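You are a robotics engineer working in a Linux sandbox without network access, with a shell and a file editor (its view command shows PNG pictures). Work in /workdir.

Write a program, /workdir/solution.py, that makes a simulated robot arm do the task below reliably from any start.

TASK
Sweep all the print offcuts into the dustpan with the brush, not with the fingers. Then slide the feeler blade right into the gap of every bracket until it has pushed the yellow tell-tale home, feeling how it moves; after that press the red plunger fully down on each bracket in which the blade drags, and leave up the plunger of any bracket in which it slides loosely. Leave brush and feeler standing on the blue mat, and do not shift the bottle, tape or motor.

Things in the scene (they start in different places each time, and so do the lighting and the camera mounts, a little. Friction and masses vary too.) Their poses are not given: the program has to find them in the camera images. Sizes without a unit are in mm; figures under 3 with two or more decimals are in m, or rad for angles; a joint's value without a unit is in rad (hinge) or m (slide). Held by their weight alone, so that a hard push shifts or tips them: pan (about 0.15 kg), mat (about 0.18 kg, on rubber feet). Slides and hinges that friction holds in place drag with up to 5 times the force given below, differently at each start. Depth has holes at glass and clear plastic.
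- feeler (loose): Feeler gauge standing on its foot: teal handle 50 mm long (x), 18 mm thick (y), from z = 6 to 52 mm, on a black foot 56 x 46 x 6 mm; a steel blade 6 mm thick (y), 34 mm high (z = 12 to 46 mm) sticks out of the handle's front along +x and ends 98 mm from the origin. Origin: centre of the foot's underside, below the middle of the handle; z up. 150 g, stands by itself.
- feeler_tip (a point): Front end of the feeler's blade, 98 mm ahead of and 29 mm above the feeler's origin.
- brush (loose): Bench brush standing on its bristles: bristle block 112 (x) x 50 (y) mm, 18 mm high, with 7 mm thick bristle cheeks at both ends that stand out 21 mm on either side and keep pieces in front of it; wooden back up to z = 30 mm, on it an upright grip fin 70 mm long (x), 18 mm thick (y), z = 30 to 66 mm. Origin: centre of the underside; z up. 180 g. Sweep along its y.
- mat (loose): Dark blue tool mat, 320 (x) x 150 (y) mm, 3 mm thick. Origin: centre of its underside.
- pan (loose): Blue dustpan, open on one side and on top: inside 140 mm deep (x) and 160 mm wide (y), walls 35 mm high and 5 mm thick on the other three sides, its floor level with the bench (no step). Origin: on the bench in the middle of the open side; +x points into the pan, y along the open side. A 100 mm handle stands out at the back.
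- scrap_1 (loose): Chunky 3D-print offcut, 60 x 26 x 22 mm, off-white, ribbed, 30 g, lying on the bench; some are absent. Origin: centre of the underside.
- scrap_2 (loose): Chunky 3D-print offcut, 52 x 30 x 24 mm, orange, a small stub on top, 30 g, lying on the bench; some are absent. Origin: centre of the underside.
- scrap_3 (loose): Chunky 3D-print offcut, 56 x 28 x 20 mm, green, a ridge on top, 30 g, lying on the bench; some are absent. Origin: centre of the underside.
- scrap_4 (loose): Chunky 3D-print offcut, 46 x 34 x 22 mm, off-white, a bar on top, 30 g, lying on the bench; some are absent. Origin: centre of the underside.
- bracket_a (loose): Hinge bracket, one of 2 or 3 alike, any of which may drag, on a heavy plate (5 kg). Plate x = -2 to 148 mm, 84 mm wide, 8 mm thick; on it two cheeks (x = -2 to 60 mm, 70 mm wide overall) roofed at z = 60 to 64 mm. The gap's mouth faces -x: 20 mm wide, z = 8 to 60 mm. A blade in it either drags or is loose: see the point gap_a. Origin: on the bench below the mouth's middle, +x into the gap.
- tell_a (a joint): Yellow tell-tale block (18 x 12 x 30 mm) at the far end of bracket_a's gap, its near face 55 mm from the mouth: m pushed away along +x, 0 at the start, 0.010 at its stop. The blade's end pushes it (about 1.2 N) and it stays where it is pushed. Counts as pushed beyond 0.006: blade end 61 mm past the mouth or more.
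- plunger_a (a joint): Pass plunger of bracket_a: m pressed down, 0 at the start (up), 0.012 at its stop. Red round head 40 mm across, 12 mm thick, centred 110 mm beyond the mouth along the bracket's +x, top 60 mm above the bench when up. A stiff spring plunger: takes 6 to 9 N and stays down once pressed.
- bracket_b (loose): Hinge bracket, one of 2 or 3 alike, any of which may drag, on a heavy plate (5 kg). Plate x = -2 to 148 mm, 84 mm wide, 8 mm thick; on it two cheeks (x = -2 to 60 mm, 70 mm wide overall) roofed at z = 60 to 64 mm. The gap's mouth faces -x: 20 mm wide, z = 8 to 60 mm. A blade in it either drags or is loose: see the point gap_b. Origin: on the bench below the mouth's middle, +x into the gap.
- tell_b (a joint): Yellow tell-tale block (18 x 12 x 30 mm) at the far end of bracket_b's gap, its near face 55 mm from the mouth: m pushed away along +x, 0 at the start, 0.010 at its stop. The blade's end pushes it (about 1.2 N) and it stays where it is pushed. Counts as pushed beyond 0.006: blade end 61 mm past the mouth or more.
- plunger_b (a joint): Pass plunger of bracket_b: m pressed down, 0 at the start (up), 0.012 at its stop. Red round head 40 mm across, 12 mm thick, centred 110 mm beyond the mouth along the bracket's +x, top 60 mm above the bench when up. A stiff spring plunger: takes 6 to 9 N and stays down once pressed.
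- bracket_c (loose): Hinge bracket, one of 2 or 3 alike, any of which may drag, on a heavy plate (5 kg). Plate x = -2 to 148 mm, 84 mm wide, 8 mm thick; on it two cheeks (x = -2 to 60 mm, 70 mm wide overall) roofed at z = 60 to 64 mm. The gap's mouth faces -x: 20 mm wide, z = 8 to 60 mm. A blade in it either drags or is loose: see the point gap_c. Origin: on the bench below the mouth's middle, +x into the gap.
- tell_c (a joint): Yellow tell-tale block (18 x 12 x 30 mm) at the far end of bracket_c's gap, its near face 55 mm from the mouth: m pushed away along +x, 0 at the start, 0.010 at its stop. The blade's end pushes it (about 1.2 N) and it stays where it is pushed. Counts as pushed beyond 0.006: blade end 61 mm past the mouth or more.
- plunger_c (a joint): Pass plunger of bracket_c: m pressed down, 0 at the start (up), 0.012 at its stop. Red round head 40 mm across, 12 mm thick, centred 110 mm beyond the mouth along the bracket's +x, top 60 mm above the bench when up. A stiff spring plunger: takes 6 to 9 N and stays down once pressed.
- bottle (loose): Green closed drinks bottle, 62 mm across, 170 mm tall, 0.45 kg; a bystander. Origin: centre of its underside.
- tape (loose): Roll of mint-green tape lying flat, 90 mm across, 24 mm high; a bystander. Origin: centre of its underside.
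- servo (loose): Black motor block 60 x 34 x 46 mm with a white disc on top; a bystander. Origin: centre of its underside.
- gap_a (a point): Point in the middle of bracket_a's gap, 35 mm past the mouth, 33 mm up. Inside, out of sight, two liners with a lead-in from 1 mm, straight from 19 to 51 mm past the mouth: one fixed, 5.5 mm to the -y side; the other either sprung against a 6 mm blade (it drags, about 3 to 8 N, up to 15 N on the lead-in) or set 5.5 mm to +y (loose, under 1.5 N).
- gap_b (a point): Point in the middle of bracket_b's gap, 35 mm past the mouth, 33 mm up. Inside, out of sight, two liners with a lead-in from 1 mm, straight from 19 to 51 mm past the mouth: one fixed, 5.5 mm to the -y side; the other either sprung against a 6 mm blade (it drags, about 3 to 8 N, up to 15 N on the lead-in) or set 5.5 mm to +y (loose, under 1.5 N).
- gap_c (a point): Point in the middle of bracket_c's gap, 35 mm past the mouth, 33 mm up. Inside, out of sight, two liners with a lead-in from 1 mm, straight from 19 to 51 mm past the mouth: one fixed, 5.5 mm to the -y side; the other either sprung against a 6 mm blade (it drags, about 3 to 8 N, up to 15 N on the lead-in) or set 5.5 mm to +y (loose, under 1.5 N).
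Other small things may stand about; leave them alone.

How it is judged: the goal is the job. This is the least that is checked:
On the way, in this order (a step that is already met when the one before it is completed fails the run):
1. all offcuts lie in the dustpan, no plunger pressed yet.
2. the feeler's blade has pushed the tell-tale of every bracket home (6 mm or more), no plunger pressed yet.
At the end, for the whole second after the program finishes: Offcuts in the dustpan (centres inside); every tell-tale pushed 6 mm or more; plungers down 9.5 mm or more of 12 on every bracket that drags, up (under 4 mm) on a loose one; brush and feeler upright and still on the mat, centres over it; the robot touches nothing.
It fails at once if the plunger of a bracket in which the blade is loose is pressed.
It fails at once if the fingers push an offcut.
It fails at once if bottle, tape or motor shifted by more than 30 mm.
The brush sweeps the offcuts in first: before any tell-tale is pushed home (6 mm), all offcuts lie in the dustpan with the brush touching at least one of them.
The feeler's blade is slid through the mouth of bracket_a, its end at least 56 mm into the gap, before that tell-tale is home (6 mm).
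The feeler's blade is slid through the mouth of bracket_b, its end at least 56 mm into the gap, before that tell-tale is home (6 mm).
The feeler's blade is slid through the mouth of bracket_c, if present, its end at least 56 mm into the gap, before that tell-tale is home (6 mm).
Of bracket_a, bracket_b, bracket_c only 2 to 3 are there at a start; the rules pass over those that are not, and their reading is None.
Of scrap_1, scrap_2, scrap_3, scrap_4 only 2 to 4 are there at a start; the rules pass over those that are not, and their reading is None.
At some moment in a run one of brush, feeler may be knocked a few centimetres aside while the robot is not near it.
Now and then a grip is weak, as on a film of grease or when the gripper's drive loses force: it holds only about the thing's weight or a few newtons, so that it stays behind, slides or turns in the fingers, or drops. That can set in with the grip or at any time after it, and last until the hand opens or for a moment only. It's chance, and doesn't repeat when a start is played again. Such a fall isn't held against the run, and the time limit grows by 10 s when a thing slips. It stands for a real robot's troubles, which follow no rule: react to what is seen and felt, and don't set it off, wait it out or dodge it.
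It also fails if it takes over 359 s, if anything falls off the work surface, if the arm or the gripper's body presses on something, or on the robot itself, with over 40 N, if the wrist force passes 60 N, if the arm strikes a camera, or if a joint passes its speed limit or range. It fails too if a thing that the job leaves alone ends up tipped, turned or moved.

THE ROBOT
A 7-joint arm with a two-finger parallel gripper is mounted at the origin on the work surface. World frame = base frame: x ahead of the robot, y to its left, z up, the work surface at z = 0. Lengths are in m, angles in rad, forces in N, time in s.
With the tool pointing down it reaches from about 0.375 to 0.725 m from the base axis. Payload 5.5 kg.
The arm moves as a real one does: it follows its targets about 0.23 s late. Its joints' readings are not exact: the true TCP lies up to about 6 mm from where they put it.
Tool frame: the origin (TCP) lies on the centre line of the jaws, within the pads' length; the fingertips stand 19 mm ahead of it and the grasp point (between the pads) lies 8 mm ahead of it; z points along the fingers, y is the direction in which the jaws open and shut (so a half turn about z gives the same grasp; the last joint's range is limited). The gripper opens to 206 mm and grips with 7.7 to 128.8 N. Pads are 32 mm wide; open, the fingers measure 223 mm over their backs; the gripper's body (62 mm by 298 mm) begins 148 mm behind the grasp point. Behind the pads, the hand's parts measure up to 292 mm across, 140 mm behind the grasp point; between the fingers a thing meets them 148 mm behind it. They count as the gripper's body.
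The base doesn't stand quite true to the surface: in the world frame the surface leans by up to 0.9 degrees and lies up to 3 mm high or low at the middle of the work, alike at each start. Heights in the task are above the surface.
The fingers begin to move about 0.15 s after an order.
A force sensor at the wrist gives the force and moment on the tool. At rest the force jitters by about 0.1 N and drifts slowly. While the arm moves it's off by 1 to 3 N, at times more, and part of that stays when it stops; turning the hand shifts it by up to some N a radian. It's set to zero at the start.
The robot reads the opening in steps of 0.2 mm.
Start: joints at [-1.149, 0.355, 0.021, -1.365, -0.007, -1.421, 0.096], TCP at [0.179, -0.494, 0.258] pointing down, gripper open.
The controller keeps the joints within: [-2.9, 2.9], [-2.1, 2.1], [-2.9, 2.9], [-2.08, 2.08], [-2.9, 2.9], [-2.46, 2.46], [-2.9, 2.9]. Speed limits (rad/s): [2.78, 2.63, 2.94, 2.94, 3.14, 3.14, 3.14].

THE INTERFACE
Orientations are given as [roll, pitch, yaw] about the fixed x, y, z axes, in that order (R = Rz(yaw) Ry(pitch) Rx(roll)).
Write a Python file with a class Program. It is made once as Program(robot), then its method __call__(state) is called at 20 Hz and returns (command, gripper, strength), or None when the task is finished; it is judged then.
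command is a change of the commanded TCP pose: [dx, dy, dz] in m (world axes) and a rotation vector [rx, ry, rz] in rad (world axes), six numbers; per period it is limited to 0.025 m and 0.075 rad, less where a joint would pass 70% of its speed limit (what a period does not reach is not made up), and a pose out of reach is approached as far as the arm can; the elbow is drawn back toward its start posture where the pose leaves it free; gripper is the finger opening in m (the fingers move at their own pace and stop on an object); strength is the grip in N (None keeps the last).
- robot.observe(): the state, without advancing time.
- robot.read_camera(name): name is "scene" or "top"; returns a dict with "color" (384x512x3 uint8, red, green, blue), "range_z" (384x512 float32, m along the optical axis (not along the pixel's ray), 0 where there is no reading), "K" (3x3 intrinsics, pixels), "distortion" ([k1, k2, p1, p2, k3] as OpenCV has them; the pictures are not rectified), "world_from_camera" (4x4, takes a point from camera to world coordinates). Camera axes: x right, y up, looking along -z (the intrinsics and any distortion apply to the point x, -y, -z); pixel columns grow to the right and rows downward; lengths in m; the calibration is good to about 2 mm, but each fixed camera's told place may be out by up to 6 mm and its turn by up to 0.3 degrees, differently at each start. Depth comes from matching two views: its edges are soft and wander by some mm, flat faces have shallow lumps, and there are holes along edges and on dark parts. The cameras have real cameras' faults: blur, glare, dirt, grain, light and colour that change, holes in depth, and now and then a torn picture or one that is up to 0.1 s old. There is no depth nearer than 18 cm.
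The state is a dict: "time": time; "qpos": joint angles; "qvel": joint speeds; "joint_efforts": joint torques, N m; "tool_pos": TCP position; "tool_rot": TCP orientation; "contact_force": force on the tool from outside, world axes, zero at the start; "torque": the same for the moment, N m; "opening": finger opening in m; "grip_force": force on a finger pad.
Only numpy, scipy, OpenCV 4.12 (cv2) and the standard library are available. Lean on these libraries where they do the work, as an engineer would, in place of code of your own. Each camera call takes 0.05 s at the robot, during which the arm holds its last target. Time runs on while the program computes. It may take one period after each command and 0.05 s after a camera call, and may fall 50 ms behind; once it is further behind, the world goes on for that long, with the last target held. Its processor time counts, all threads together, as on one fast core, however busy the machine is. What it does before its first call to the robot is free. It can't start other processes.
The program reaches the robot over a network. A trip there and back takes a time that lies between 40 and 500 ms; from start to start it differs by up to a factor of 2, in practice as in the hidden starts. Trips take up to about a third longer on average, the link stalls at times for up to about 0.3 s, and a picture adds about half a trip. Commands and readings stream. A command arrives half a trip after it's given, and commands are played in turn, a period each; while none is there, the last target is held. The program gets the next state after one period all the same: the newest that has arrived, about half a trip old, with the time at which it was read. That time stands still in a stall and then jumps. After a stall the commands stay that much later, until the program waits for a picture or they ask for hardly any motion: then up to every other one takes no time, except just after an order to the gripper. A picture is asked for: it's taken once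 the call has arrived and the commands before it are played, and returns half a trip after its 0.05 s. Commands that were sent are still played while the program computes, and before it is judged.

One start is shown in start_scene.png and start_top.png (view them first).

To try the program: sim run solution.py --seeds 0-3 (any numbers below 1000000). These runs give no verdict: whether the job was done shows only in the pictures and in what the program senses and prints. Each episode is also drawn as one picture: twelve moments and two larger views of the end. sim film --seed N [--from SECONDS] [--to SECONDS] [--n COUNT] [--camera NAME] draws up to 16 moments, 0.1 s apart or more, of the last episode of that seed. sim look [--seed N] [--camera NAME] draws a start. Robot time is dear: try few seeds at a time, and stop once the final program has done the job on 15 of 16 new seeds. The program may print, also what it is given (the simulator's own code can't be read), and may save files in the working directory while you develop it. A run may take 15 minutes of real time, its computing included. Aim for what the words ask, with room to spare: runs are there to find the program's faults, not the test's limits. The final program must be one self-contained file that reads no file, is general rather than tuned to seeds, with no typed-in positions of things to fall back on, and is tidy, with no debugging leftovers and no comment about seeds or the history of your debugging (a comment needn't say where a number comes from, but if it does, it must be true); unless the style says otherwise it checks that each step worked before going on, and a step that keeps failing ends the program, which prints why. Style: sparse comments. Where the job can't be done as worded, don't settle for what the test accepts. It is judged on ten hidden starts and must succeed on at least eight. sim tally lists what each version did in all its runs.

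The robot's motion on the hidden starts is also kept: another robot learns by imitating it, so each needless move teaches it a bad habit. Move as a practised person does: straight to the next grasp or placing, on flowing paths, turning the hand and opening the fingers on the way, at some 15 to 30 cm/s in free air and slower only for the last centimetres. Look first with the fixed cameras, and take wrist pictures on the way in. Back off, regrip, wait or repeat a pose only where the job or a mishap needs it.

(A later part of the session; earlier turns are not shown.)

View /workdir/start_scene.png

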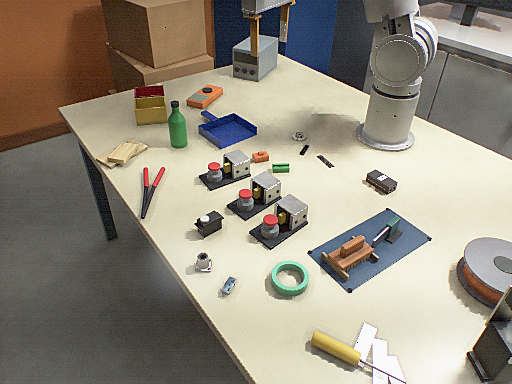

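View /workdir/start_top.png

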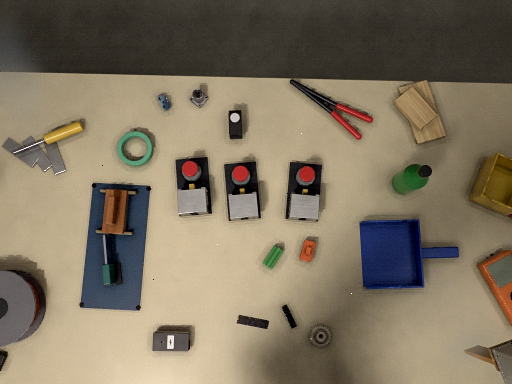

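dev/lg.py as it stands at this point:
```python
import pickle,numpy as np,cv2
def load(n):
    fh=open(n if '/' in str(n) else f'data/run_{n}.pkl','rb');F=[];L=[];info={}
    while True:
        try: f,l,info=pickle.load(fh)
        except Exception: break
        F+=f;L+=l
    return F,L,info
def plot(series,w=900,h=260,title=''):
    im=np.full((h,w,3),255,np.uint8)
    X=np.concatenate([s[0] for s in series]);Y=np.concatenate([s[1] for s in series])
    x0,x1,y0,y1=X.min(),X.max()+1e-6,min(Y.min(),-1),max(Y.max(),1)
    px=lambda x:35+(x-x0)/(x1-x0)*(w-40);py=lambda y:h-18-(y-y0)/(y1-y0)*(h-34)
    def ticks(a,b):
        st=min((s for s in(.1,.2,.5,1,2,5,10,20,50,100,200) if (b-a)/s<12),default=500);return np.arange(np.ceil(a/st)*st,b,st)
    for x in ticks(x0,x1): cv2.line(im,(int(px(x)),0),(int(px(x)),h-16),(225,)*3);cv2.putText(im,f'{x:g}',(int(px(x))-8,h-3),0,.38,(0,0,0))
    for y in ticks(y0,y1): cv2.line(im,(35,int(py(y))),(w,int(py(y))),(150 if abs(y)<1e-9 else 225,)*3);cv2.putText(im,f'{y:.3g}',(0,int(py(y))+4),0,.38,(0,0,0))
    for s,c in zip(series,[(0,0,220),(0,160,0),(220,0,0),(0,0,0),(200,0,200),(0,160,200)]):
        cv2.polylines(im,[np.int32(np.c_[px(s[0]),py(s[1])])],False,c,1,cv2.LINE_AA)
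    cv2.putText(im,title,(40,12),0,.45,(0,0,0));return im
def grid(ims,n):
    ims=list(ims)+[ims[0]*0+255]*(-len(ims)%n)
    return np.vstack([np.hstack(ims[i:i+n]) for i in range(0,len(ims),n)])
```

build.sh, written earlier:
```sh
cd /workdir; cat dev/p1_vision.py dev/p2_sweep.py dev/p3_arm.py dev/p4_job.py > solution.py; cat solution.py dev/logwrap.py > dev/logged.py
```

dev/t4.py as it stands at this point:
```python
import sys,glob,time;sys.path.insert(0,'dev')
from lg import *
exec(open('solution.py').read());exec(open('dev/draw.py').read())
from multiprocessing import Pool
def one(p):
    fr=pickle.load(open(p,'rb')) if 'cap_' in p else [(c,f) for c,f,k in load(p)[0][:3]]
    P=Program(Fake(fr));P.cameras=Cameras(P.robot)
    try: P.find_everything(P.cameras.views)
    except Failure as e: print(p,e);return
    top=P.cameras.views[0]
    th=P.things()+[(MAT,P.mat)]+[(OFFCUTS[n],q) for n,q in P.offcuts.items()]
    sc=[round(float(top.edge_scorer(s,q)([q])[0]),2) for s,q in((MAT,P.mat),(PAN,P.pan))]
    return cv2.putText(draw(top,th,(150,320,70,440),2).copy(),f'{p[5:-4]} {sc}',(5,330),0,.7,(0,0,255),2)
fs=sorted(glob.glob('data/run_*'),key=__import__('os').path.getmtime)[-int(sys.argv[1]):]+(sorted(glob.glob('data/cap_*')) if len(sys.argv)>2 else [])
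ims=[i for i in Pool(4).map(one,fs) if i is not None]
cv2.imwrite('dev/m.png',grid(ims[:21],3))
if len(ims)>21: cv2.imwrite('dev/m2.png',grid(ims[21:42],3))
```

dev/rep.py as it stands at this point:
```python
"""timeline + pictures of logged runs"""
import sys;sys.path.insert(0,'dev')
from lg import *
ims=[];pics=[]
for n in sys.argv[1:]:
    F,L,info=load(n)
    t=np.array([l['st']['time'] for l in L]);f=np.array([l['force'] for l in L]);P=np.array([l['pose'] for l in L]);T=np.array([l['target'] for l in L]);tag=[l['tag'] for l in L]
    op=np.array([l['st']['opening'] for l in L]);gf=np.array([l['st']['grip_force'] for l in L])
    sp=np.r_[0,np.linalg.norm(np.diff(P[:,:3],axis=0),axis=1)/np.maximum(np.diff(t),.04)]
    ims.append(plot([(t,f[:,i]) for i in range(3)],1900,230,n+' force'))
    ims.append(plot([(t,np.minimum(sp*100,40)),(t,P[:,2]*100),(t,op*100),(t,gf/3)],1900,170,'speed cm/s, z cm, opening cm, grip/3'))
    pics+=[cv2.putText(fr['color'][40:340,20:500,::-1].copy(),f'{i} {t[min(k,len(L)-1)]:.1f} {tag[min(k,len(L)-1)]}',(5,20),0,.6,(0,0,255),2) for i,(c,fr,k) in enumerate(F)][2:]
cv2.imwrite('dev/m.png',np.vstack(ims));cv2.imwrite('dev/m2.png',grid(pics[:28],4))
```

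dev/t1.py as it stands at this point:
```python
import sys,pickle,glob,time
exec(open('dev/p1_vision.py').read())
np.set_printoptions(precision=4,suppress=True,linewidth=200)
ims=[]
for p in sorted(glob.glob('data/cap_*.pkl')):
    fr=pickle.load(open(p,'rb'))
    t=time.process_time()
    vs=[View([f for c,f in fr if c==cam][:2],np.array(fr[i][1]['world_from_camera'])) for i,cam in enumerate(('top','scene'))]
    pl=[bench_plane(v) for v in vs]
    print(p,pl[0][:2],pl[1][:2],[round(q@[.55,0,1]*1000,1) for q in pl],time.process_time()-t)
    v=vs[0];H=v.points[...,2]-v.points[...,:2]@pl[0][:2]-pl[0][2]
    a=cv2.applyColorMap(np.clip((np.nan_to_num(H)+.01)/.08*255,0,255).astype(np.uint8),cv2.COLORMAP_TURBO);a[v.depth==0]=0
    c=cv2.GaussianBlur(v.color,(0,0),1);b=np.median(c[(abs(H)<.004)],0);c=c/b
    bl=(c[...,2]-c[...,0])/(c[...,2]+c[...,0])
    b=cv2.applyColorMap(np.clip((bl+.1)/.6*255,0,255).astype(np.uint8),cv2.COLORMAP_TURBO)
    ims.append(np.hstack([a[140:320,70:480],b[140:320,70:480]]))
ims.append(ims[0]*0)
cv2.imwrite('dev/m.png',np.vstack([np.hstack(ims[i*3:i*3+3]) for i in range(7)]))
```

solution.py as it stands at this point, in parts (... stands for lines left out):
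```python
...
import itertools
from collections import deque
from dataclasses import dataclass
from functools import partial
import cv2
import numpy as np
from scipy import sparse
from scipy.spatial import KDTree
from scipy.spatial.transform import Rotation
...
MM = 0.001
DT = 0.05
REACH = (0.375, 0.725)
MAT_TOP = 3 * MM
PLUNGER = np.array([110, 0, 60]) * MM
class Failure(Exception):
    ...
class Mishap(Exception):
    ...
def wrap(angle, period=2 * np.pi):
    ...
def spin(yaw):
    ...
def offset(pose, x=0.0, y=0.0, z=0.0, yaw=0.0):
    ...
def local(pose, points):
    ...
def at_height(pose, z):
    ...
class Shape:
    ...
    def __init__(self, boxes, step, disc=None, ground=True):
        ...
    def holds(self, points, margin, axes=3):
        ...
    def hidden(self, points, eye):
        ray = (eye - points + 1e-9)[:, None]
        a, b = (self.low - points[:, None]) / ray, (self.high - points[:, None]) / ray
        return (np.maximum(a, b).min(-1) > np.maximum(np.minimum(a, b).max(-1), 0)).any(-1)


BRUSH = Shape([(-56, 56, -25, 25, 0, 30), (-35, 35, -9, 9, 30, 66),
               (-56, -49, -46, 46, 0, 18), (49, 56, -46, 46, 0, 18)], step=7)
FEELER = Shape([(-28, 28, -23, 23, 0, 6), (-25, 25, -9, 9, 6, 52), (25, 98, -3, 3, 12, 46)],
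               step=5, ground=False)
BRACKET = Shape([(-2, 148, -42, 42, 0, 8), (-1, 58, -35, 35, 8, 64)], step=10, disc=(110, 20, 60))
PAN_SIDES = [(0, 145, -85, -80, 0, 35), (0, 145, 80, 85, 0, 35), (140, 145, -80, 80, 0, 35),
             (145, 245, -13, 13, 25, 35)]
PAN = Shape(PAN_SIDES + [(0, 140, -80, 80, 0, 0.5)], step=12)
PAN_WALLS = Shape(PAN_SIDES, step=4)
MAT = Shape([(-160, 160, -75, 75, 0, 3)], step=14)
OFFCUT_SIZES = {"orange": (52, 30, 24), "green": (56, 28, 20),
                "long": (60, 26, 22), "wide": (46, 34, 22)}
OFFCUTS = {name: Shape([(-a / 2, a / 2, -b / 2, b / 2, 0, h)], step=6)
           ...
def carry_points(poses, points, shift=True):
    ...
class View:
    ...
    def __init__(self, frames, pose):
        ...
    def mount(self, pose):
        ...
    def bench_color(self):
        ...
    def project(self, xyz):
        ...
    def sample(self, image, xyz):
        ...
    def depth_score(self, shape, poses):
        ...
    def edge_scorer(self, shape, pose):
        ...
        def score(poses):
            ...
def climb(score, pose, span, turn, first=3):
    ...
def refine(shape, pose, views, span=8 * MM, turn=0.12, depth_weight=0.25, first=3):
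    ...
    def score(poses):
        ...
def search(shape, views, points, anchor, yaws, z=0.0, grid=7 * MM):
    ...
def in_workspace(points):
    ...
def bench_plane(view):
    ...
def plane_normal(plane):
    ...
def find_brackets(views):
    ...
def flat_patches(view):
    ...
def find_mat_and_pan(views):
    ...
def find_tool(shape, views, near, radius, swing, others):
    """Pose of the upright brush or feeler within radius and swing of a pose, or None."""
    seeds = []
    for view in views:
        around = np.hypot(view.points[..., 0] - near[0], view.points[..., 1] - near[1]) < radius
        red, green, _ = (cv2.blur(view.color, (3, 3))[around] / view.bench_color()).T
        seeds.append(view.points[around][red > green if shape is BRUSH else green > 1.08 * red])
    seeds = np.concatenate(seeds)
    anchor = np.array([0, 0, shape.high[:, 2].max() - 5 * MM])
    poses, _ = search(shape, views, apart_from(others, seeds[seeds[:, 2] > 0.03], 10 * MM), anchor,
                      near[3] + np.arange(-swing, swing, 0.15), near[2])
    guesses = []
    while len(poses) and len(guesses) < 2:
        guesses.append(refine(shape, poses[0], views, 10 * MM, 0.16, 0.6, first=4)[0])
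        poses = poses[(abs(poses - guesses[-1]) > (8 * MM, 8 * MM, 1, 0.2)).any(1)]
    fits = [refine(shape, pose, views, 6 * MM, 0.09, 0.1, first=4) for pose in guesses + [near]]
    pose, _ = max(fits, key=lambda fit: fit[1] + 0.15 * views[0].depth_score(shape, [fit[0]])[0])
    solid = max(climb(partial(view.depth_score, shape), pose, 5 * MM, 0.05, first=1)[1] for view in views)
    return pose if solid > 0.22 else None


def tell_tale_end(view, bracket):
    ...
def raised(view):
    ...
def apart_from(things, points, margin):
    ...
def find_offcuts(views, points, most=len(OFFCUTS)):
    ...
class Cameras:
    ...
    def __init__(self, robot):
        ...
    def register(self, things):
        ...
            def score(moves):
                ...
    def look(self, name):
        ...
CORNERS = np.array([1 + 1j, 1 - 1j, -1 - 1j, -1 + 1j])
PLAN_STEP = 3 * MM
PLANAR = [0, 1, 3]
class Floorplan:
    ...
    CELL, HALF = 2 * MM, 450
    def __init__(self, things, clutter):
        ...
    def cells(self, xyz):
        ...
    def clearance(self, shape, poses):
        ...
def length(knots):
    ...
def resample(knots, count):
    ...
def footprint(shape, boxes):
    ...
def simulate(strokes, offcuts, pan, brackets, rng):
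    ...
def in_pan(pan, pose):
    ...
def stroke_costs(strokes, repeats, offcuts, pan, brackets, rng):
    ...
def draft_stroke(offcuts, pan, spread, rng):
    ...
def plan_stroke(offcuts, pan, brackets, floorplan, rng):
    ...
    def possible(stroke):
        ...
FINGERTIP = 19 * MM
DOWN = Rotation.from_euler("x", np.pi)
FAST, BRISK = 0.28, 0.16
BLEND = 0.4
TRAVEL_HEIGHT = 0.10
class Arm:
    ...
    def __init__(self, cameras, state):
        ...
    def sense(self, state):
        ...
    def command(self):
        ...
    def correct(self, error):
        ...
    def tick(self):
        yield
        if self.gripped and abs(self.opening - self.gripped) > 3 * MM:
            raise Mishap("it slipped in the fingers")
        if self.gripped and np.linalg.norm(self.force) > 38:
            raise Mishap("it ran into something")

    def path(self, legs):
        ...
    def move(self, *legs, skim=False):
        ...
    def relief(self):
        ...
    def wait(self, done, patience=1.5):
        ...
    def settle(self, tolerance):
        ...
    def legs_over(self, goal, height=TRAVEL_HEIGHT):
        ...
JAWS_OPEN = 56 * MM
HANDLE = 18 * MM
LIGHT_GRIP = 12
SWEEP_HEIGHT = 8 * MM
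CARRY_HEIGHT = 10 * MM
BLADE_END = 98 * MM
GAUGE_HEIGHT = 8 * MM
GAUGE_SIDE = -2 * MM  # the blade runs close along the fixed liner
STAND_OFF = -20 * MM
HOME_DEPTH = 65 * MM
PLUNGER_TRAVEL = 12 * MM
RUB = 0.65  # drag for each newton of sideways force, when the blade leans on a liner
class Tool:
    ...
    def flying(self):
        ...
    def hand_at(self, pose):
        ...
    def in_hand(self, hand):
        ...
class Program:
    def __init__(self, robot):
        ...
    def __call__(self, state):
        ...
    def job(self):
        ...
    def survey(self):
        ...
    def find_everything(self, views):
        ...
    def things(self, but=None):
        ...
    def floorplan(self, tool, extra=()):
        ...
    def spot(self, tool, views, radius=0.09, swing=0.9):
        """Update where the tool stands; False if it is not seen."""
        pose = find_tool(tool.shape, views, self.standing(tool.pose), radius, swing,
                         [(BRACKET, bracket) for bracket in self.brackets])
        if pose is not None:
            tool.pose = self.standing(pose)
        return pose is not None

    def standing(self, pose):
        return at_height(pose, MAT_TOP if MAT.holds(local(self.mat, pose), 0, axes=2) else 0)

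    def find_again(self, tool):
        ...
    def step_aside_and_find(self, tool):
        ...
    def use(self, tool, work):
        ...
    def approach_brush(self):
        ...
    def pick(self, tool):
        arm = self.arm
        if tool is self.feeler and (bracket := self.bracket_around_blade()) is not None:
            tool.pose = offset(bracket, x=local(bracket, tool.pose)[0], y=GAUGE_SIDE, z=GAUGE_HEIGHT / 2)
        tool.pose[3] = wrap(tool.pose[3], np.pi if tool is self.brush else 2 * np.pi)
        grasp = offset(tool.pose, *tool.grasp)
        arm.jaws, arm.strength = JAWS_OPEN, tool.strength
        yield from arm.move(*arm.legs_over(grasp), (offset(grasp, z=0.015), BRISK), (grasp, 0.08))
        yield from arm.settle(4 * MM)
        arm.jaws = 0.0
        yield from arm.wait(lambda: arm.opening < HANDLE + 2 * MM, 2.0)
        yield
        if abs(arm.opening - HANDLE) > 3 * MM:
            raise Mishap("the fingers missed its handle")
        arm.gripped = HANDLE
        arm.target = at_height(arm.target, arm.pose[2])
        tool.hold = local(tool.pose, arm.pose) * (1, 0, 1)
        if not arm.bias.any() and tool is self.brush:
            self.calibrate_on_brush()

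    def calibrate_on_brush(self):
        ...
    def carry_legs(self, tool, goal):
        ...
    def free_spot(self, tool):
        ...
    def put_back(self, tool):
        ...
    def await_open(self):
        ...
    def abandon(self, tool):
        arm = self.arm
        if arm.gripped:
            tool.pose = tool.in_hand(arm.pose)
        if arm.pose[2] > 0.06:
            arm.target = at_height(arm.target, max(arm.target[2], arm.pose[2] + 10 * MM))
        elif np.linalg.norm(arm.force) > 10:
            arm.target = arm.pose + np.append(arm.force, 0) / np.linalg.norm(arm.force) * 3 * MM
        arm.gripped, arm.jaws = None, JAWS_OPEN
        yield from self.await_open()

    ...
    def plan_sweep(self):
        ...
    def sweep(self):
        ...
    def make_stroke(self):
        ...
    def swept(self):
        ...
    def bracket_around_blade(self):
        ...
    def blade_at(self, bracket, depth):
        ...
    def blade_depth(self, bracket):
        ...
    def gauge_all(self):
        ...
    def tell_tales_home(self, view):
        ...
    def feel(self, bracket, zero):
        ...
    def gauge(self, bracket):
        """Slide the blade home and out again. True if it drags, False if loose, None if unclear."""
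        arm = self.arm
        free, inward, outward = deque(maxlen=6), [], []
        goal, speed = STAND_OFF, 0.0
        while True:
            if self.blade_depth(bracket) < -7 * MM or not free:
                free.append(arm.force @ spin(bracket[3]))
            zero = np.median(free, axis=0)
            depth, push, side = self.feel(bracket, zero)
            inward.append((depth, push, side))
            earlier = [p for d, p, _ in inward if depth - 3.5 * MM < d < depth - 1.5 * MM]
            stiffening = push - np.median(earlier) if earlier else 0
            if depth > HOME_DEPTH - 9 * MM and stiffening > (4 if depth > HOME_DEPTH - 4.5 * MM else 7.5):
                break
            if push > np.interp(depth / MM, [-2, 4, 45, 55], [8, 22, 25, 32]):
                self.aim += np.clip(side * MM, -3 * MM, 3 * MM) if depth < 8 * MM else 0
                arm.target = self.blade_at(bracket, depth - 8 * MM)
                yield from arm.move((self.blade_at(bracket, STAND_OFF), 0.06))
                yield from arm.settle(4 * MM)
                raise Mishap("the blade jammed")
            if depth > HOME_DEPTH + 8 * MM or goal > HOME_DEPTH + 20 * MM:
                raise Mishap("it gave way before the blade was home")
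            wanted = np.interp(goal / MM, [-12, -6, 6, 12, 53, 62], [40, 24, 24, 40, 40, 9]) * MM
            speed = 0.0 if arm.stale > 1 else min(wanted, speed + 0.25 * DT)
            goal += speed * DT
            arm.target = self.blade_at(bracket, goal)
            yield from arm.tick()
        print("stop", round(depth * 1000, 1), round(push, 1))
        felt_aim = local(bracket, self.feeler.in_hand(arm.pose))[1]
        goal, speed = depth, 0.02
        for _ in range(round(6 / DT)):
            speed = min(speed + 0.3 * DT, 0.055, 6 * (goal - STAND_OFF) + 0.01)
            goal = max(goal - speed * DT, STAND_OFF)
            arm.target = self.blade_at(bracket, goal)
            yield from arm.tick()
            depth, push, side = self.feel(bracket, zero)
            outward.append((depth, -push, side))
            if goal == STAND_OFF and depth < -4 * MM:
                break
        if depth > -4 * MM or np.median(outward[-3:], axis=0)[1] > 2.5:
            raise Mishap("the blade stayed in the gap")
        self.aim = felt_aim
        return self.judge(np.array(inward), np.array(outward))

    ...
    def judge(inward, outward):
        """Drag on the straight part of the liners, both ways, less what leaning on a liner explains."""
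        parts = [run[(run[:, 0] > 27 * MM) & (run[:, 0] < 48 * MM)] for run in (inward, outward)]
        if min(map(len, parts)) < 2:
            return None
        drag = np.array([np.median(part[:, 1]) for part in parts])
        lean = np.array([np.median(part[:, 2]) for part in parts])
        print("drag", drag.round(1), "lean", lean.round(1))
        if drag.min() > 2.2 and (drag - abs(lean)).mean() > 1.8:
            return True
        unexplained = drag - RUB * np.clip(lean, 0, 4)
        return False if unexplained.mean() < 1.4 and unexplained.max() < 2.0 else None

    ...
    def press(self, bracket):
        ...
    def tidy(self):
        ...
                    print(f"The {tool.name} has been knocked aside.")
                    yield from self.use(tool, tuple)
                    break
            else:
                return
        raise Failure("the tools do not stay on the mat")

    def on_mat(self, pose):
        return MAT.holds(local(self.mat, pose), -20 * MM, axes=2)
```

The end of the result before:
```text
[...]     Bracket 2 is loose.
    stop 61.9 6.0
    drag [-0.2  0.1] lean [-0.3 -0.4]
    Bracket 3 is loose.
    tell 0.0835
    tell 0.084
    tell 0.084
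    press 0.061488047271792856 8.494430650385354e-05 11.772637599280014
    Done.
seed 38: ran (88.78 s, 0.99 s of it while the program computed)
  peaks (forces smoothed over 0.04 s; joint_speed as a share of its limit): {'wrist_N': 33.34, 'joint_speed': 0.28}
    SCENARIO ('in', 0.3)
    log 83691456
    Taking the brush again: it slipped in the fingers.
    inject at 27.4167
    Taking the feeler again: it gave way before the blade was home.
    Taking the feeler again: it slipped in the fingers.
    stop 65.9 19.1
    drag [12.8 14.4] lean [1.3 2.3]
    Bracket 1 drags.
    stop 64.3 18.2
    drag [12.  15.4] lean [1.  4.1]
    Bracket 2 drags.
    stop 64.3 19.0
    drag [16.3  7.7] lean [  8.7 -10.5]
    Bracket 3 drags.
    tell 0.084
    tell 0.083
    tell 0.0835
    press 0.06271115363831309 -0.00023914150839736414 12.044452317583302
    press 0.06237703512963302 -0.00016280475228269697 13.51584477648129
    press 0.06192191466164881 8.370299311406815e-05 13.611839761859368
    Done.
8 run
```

```bash
cd /workdir; python3 dev/rep.py 88566041 85354893; python3 - <<'E'
import sys;sys.path.insert(0,'dev')
from lg import *
exec(open('solution.py').read());exec(open('dev/draw.py').read())
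np.set_printoptions(precision=3,suppress=True,linewidth=200)
ims=[]
for n,idx in((88566041,range(7,15)),(85354893,range(8,12))):
    F,L,info=load(n)
    for i in idx:
        if i>=len(F): break
        c,f,k=F[i];im=f['color'][...,::-1];im=im[130:300,120:340] if c=='top' else im[110:280,190:410]
        ims.append(cv2.putText(cv2.resize(im,None,fx=2.2,fy=2.2,interpolation=cv2.INTER_CUBIC),f"{n} {i} {L[min(k,len(L)-1)]['st']['time']:.1f}",(5,20),0,.6,(0,0,255),2))
    print(info['brackets'])
    last=None
    for l in L:
        if l['tag']!=last and l['st']['time']>29 and l['st']['time']<50: print(round(l['st']['time'],2),l['tag'],l['pose'],l['target'],l['force'].round(0),round(l['st']['opening'],4))
        last=l['tag']
cv2.imwrite('dev/m2.png',grid(ims,4))
E
```

View /workdir/dev/m2.png

View /workdir/dev/m.png

```text
[array([0.587, 0.141, 0.   , 0.146]), array([ 0.578,  0.001,  0.   , -0.12 ]), array([ 0.563, -0.137,  0.   ,  0.106])]
35.12 use/abandon/await_open/wait/tick [ 0.457  0.011  0.028 -0.12 ] [ 0.472  0.01   0.027 -0.12 ] [-1. -0. -0.] 0.0124
35.67 use/find_again/step_aside_and_find/move/tick [ 0.471  0.01   0.027 -0.123] [ 0.472  0.01   0.027 -0.12 ] [-1. -0. -0.] 0.0323
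37.73 use/pick/move/tick [ 0.425  0.219  0.134 -0.124] [ 0.406  0.291  0.13  -0.12 ] [-0.  2. -1.] 0.0559
40.52 use/pick/settle/wait/tick [0.528 0.01  0.042 0.283] [0.528 0.009 0.019 0.277] [-1. -0. -2.] 0.0559
40.83 use/pick/wait/tick [0.528 0.011 0.021 0.282] [0.528 0.009 0.019 0.277] [-1.  0. -1.] 0.0559
42.83 use/pick [0.528 0.004 0.019 0.271] [0.528 0.009 0.019 0.277] [ 9. -4. 10.] 0.0301
42.88 use/find_again/step_aside_and_find/move/tick [0.528 0.004 0.019 0.271] [0.53  0.003 0.022 0.271] [ 9. -4. 10.] 0.0301
45.03 use/pick/move/tick [0.434 0.226 0.132 0.264] [0.407 0.29  0.13  0.271] [-1.  1.  1.] 0.0559
47.77 use/pick/settle/wait/tick [0.526 0.011 0.046 0.266] [0.526 0.009 0.019 0.262] [-1. -0. -1.] 0.0559
48.08 use/pick/wait/tick [0.526 0.009 0.022 0.262] [0.526 0.009 0.019 0.262] [-1. -1. -1.] 0.0559
[array([0.557, 0.135, 0.   , 0.077]), array([ 0.572,  0.017,  0.   , -0.069]), array([ 0.556, -0.135,  0.   , -0.021])]
31.57 use/gauge_all/move/tick [0.448 0.123 0.027 0.079] [0.436 0.122 0.027 0.077] [-0.  1. -2.] 0.0178
32.48 use/gauge_all/gauge/tick [0.441 0.092 0.029 0.037] [ 0.45   0.022  0.027 -0.069] [-3.  6. -1.] 0.0197
```

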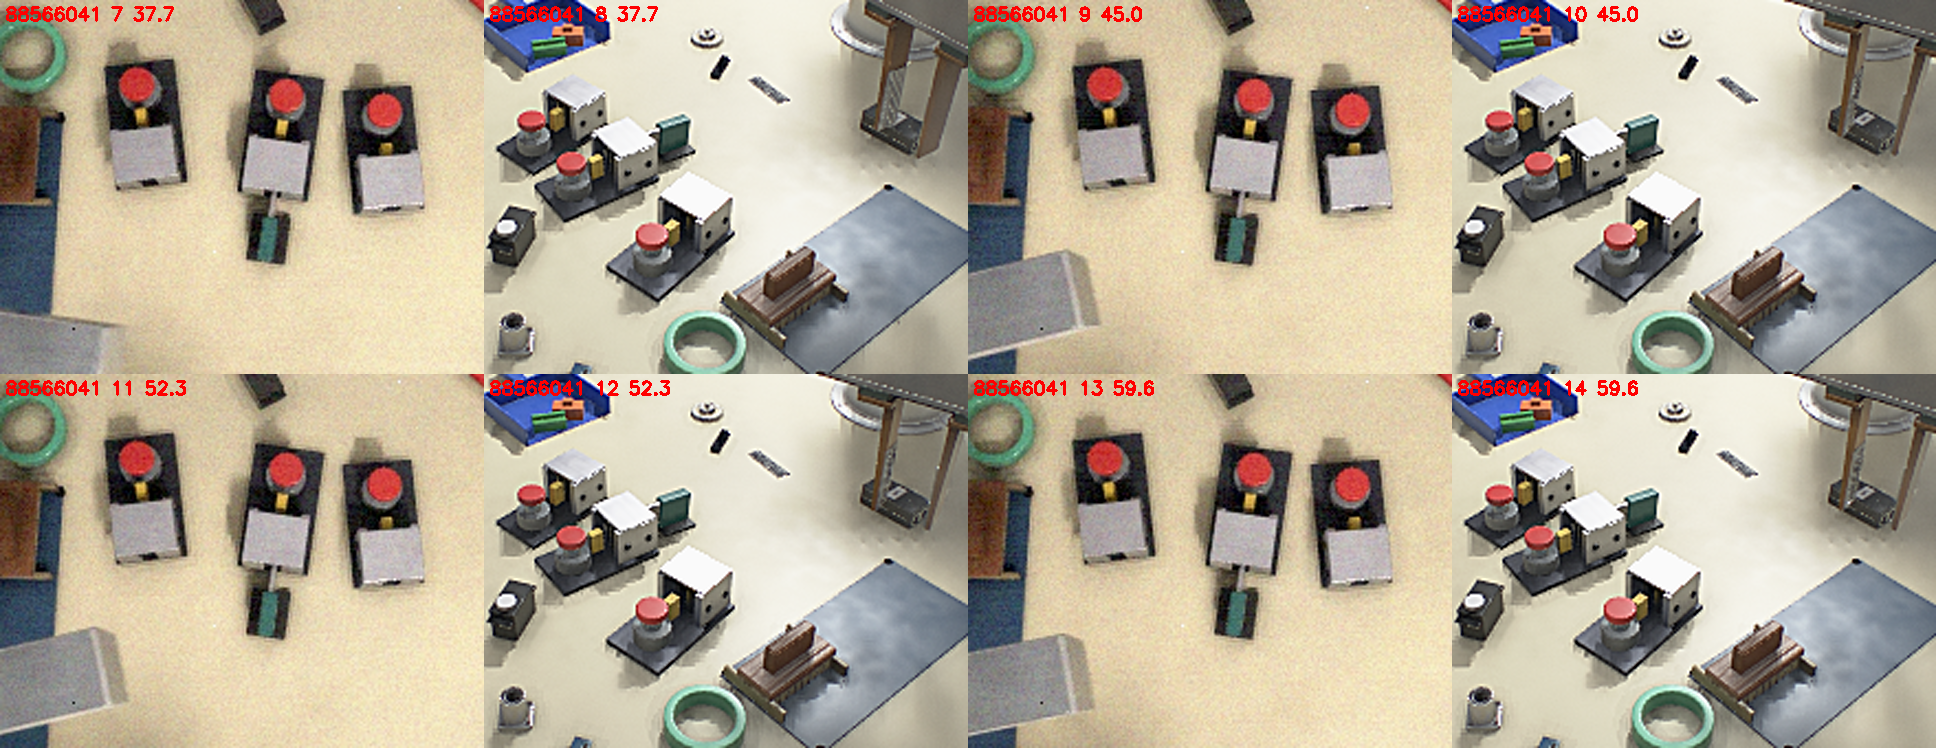

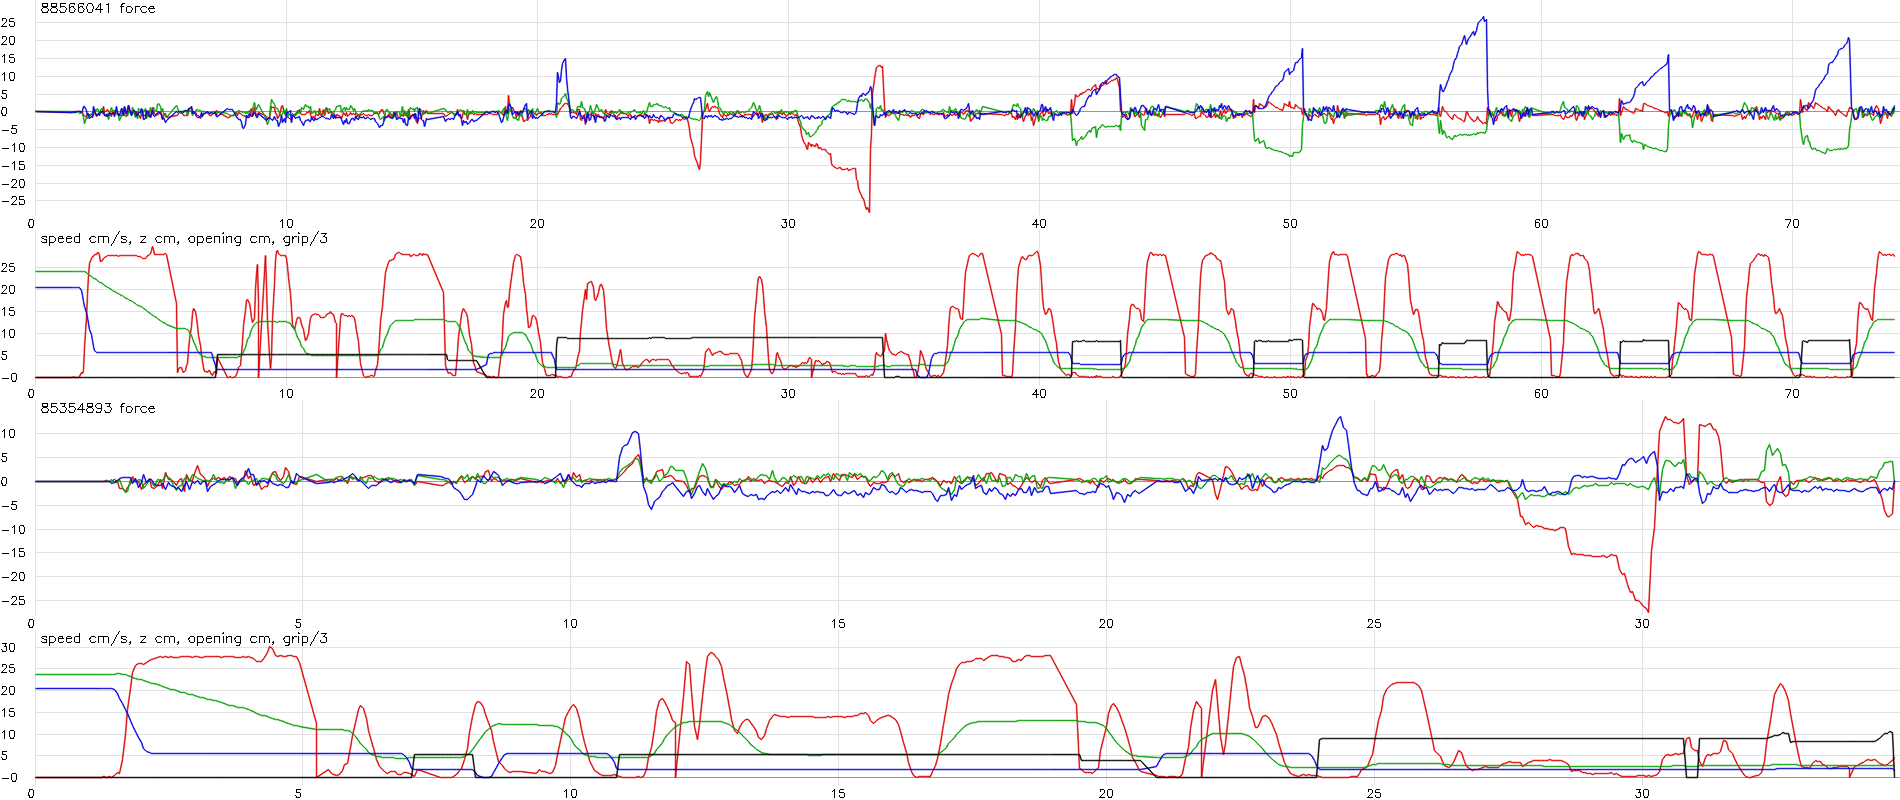

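```bash
cd /workdir; sim film --seed 36 --from 33.4 --to 34.96 --n 12 --camera scene; python3 - <<'E'
import sys;sys.path.insert(0,'dev')
from lg import *
np.set_printoptions(precision=4,suppress=True,linewidth=200)
F,L,info=load(85354893)
for l in L[-24::2]+L[-1:]: print(round(l['st']['time'],2),l['tag'],l['pose'],l['target'],l['force'].round(0),round(l['st']['opening'],4),l['st']['torque'])
E
cp $(ls -t pics/part*_36.png | head -1) dev/m.png
```

View /workdir/dev/m.png

```text
picture: /workdir/pics/part_4_36.png
33.58 use/gauge_all/gauge/tick [ 0.4669  0.0206  0.0275 -0.0706] [ 0.482   0.0193  0.0272 -0.0691] [-0.  0. -2.] 0.0205 [-0.0715  0.0677 -0.0043]
33.67 use/gauge_all/gauge/tick [ 0.4693  0.0201  0.0275 -0.07  ] [ 0.486   0.0191  0.0272 -0.0691] [ 0.  0. -2.] 0.0205 [-0.0771  0.0622  0.0004]
33.77 use/gauge_all/gauge/tick [ 0.4719  0.0198  0.0276 -0.0692] [ 0.49    0.0188  0.0272 -0.0691] [-0.  0. -2.] 0.0205 [-0.0695  0.0611 -0.0037]
33.86 use/gauge_all/gauge/tick [ 0.4739  0.0197  0.0276 -0.0686] [ 0.494   0.0185  0.0272 -0.0691] [ 0.  1. -2.] 0.0205 [-0.0651  0.0617 -0.0055]
33.97 use/gauge_all/gauge/tick [ 0.4766  0.0194  0.0276 -0.0681] [ 0.498   0.0182  0.0272 -0.0691] [ 0.  0. -2.] 0.0205 [-0.0659  0.077   0.0007]
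34.08 use/gauge_all/gauge/tick [ 0.4798  0.0192  0.0276 -0.0682] [ 0.502   0.018   0.0272 -0.0691] [-0.  1. -2.] 0.0205 [-0.0635  0.0889  0.0041]
34.17 use/gauge_all/gauge/tick [ 0.4834  0.0189  0.0276 -0.0685] [ 0.506   0.0177  0.0272 -0.0691] [ 0.  0. -2.] 0.0205 [-0.0661  0.0726 -0.0058]
34.27 use/gauge_all/gauge/tick [ 0.4871  0.0187  0.0276 -0.0687] [ 0.51    0.0174  0.0272 -0.0691] [-0.  1. -1.] 0.0205 [-0.07    0.0679  0.001 ]
34.38 use/gauge_all/gauge/tick [ 0.4915  0.0183  0.0276 -0.0688] [ 0.514   0.0171  0.0272 -0.0691] [-1.  0. -1.] 0.0205 [0.0742 0.2753 0.0699]
34.48 use/gauge_all/gauge/tick [ 0.4946  0.0183  0.0274 -0.0681] [ 0.518   0.0169  0.0272 -0.0691] [-4.  3. -2.] 0.0205 [0.668  1.3159 0.3521]
34.58 use/gauge_all/gauge/tick [ 0.4975  0.0184  0.0271 -0.0675] [ 0.522   0.0168  0.0272 -0.0691] [-7.  4. -2.] 0.0205 [0.9785 2.0059 0.4719]
34.67 use/gauge_all/gauge/tick [ 0.5011  0.0182  0.027  -0.0676] [ 0.5257  0.0168  0.0272 -0.0691] [-7.  4. -2.] 0.0203 [0.9986 2.1759 0.5237]
34.72 use/gauge_all/gauge/tick [ 0.503   0.018   0.027  -0.0682] [ 0.5271  0.0166  0.0272 -0.0691] [-0. -0.  0.] 0.0156 [-0.0286  0.0363  0.0068]
```

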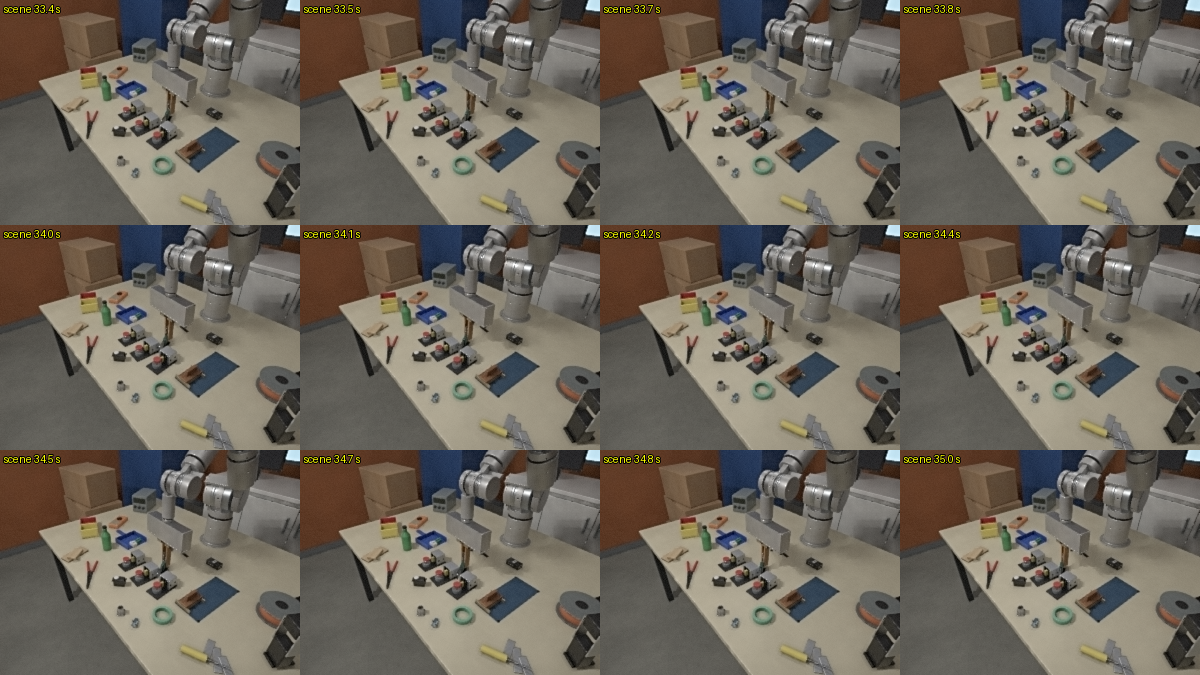

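```bash
cd /workdir; python3 - <<'E'
s=open('dev/p1_vision.py').read()
s=s.replace('''FEELER = Shape([(-28, 28, -23, 23, 0, 6), (-25, 25, -9, 9, 6, 52), (25, 98, -3, 3, 12, 46)],
               step=5, ground=False)
''','''FEELER_BOXES = [(-28, 28, -23, 23, 0, 6), (-25, 25, -9, 9, 6, 52), (25, 98, -3, 3, 12, 46)]
FEELER = Shape(FEELER_BOXES, step=5, ground=False)
FEELER_HANDLE = Shape(FEELER_BOXES[:2], step=4, ground=False)
''')
s=s.replace('''        poses = poses[(abs(poses - guesses[-1]) > (8 * MM, 8 * MM, 1, 0.2)).any(1)]
''','''        poses = poses[(abs(poses - guesses[-1]) > (8 * MM, 8 * MM, 1, 0.2)).any(1)]
    guesses += [np.append(pose[:3], near[3]) for pose in guesses[:1]]
''')
open('dev/p1_vision.py','w').write(s)
s=open('dev/p3_arm.py').read()
s=s.replace("if self.gripped and abs(self.opening - self.gripped) > 3 * MM:","if self.gripped and not -2 * MM < self.opening - self.gripped < 1.2 * MM:")
open('dev/p3_arm.py','w').write(s)
s=open('dev/p4_job.py').read()
s=s.replace('''        pose = find_tool(tool.shape, views, self.standing(tool.pose), radius, swing,
''','''        blade_may_be_hidden = tool is self.feeler and not self.on_mat(tool.pose, -30 * MM)
        pose = find_tool(FEELER_HANDLE if blade_may_be_hidden else tool.shape, views, self.standing(tool.pose), radius, swing,
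''')
s=s.replace('''    def on_mat(self, pose):
        return MAT.holds(local(self.mat, pose), -20 * MM, axes=2)
''','''    def on_mat(self, pose, spare=20 * MM):
        return MAT.holds(local(self.mat, pose), -spare, axes=2)
''').replace("MAT_TOP if MAT.holds(local(self.mat, pose), 0, axes=2) else 0","MAT_TOP if self.on_mat(pose, 0) else 0")
s=s.replace('''        elif np.linalg.norm(arm.force) > 10:
            arm.target = arm.pose + np.append(arm.force, 0) / np.linalg.norm(arm.force) * 3 * MM
''','''        elif np.linalg.norm((arm.target - arm.pose)[:3]) < 35 * MM:
            arm.target = arm.pose + np.append(arm.force, 0) * 0.08 * MM
''')
s=s.replace('''        yield from arm.wait(lambda: arm.opening < HANDLE + 2 * MM, 2.0)
        yield
        if abs(arm.opening - HANDLE) > 3 * MM:
''','''        yield from arm.wait(lambda: arm.opening < HANDLE + 0.8 * MM)
        yield
        if abs(arm.opening - HANDLE) > 1.2 * MM:
''')
s=s.replace('''        if depth > -4 * MM or np.median(outward[-3:], axis=0)[1] > 2.5:
            raise Mishap("the blade stayed in the gap")
''','''        if depth > -4 * MM or sum(pull > abs(lean) + 2.5 for place, pull, lean in outward if place < 9 * MM) > 1:
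            raise Mishap("the blade hung back in the gap")
''')
s=s.replace("if drag.min() > 2.2 and (drag - abs(lean)).mean() > 1.8:","if drag.min() > 2.2 and (drag - 0.9 * abs(lean)).max() > 2.5:").replace("np.clip(lean, 0, 4)","np.clip(lean, 0, 8)")
open('dev/p4_job.py','w').write(s)
E
sh dev/build.sh; sed -i 's/\.0195/.0188/' dev/inject.py
cat > dev/a6.py <<'E'
import sys,glob,os;sys.path.insert(0,'dev')
from lg import *
exec(open('solution.py').read());exec(open('dev/draw.py').read())
np.set_printoptions(precision=3,suppress=True,linewidth=200)
ims=[]
for n in sorted(glob.glob('data/run_*'),key=os.path.getmtime)[-8:]:
    F,L,info=load(n)
    op=np.array([l['st']['opening'] for l in L if 'gauge' in l['tag'] and l['st']['grip_force']>20]);print(n,np.unique((op*1e4).round(),return_counts=True))
    P=Program(Fake([(c,f) for c,f,k in F[:3]]));P.cameras=Cameras(P.robot);P.survey()
    for (c,f,k),(c2,f2,k2) in zip(F[3:],F[4:]):
        if k==k2 and c=='top' and c2=='scene' and any('gauge' in l['tag'] for l in L[:k]):
            j=k-1
            while 'abandon' not in L[j]['tag']: j-=1
            P.feeler.pose=offset(L[j]['pose'],x=.004);vs=[View([f],P.cameras.views[0].pose),View([f2],P.cameras.views[1].pose)]
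            ok=P.spot(P.feeler,vs,.1,.9);print('  ',ok,P.feeler.pose,[local(b,offset(P.feeler.pose,x=.098)) for b in [P.bracket_around_blade()] if b is not None])
            ims.append(draw(vs[0],[(FEELER,P.feeler.pose)],(180,290,150,330),2))
cv2.imwrite('dev/m.png',grid(ims,5))
E
python3 dev/a6.py
```

View /workdir/dev/m.png

```text
data/run_56871775.pkl (array([180.]), array([303]))
   True [0.427 0.043 0.    0.06 ] []
data/run_84732500.pkl (array([180.]), array([287]))
   False [0.396 0.32  0.116 0.025] []
   False [0.396 0.32  0.116 0.025] []
data/run_76397961.pkl (array([178., 180.]), array([ 10, 517]))
   True [ 0.483  0.156  0.    -0.148] [array([ 0.024, -0.004,  0.   ])]
data/run_88566041.pkl (array([180.]), array([260]))
   True [ 0.527  0.003  0.    -0.146] [array([ 0.047, -0.006,  0.   ])]
   True [ 0.527  0.003  0.    -0.152] [array([ 0.046, -0.007,  0.   ])]
   True [ 0.527  0.003  0.    -0.126] [array([ 0.047, -0.004,  0.   ])]
   True [ 0.526  0.003  0.    -0.152] [array([ 0.046, -0.007,  0.   ])]
   True [ 0.526  0.003  0.    -0.148] [array([ 0.046, -0.007,  0.   ])]
   True [ 0.527  0.003  0.    -0.144] [array([ 0.046, -0.006,  0.   ])]
   True [ 0.526  0.003  0.    -0.152] [array([ 0.046, -0.007,  0.   ])]
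data/run_85354893.pkl (array([178., 180., 183., 190., 197., 203., 205., 207., 208.]), array([ 26, 136,   1,   1,   1,   2,  38,   2,   2]))
data/run_86032597.pkl (array([180.]), array([282]))
data/run_111367176.pkl (array([180.]), array([386]))
data/run_83691456.pkl (array([180.]), array([571]))
   True [ 0.531  0.148  0.    -0.07 ] [array([0.061, 0.003, 0.   ])]
   True [ 0.531  0.148  0.    -0.078] [array([0.062, 0.002, 0.   ])]
```

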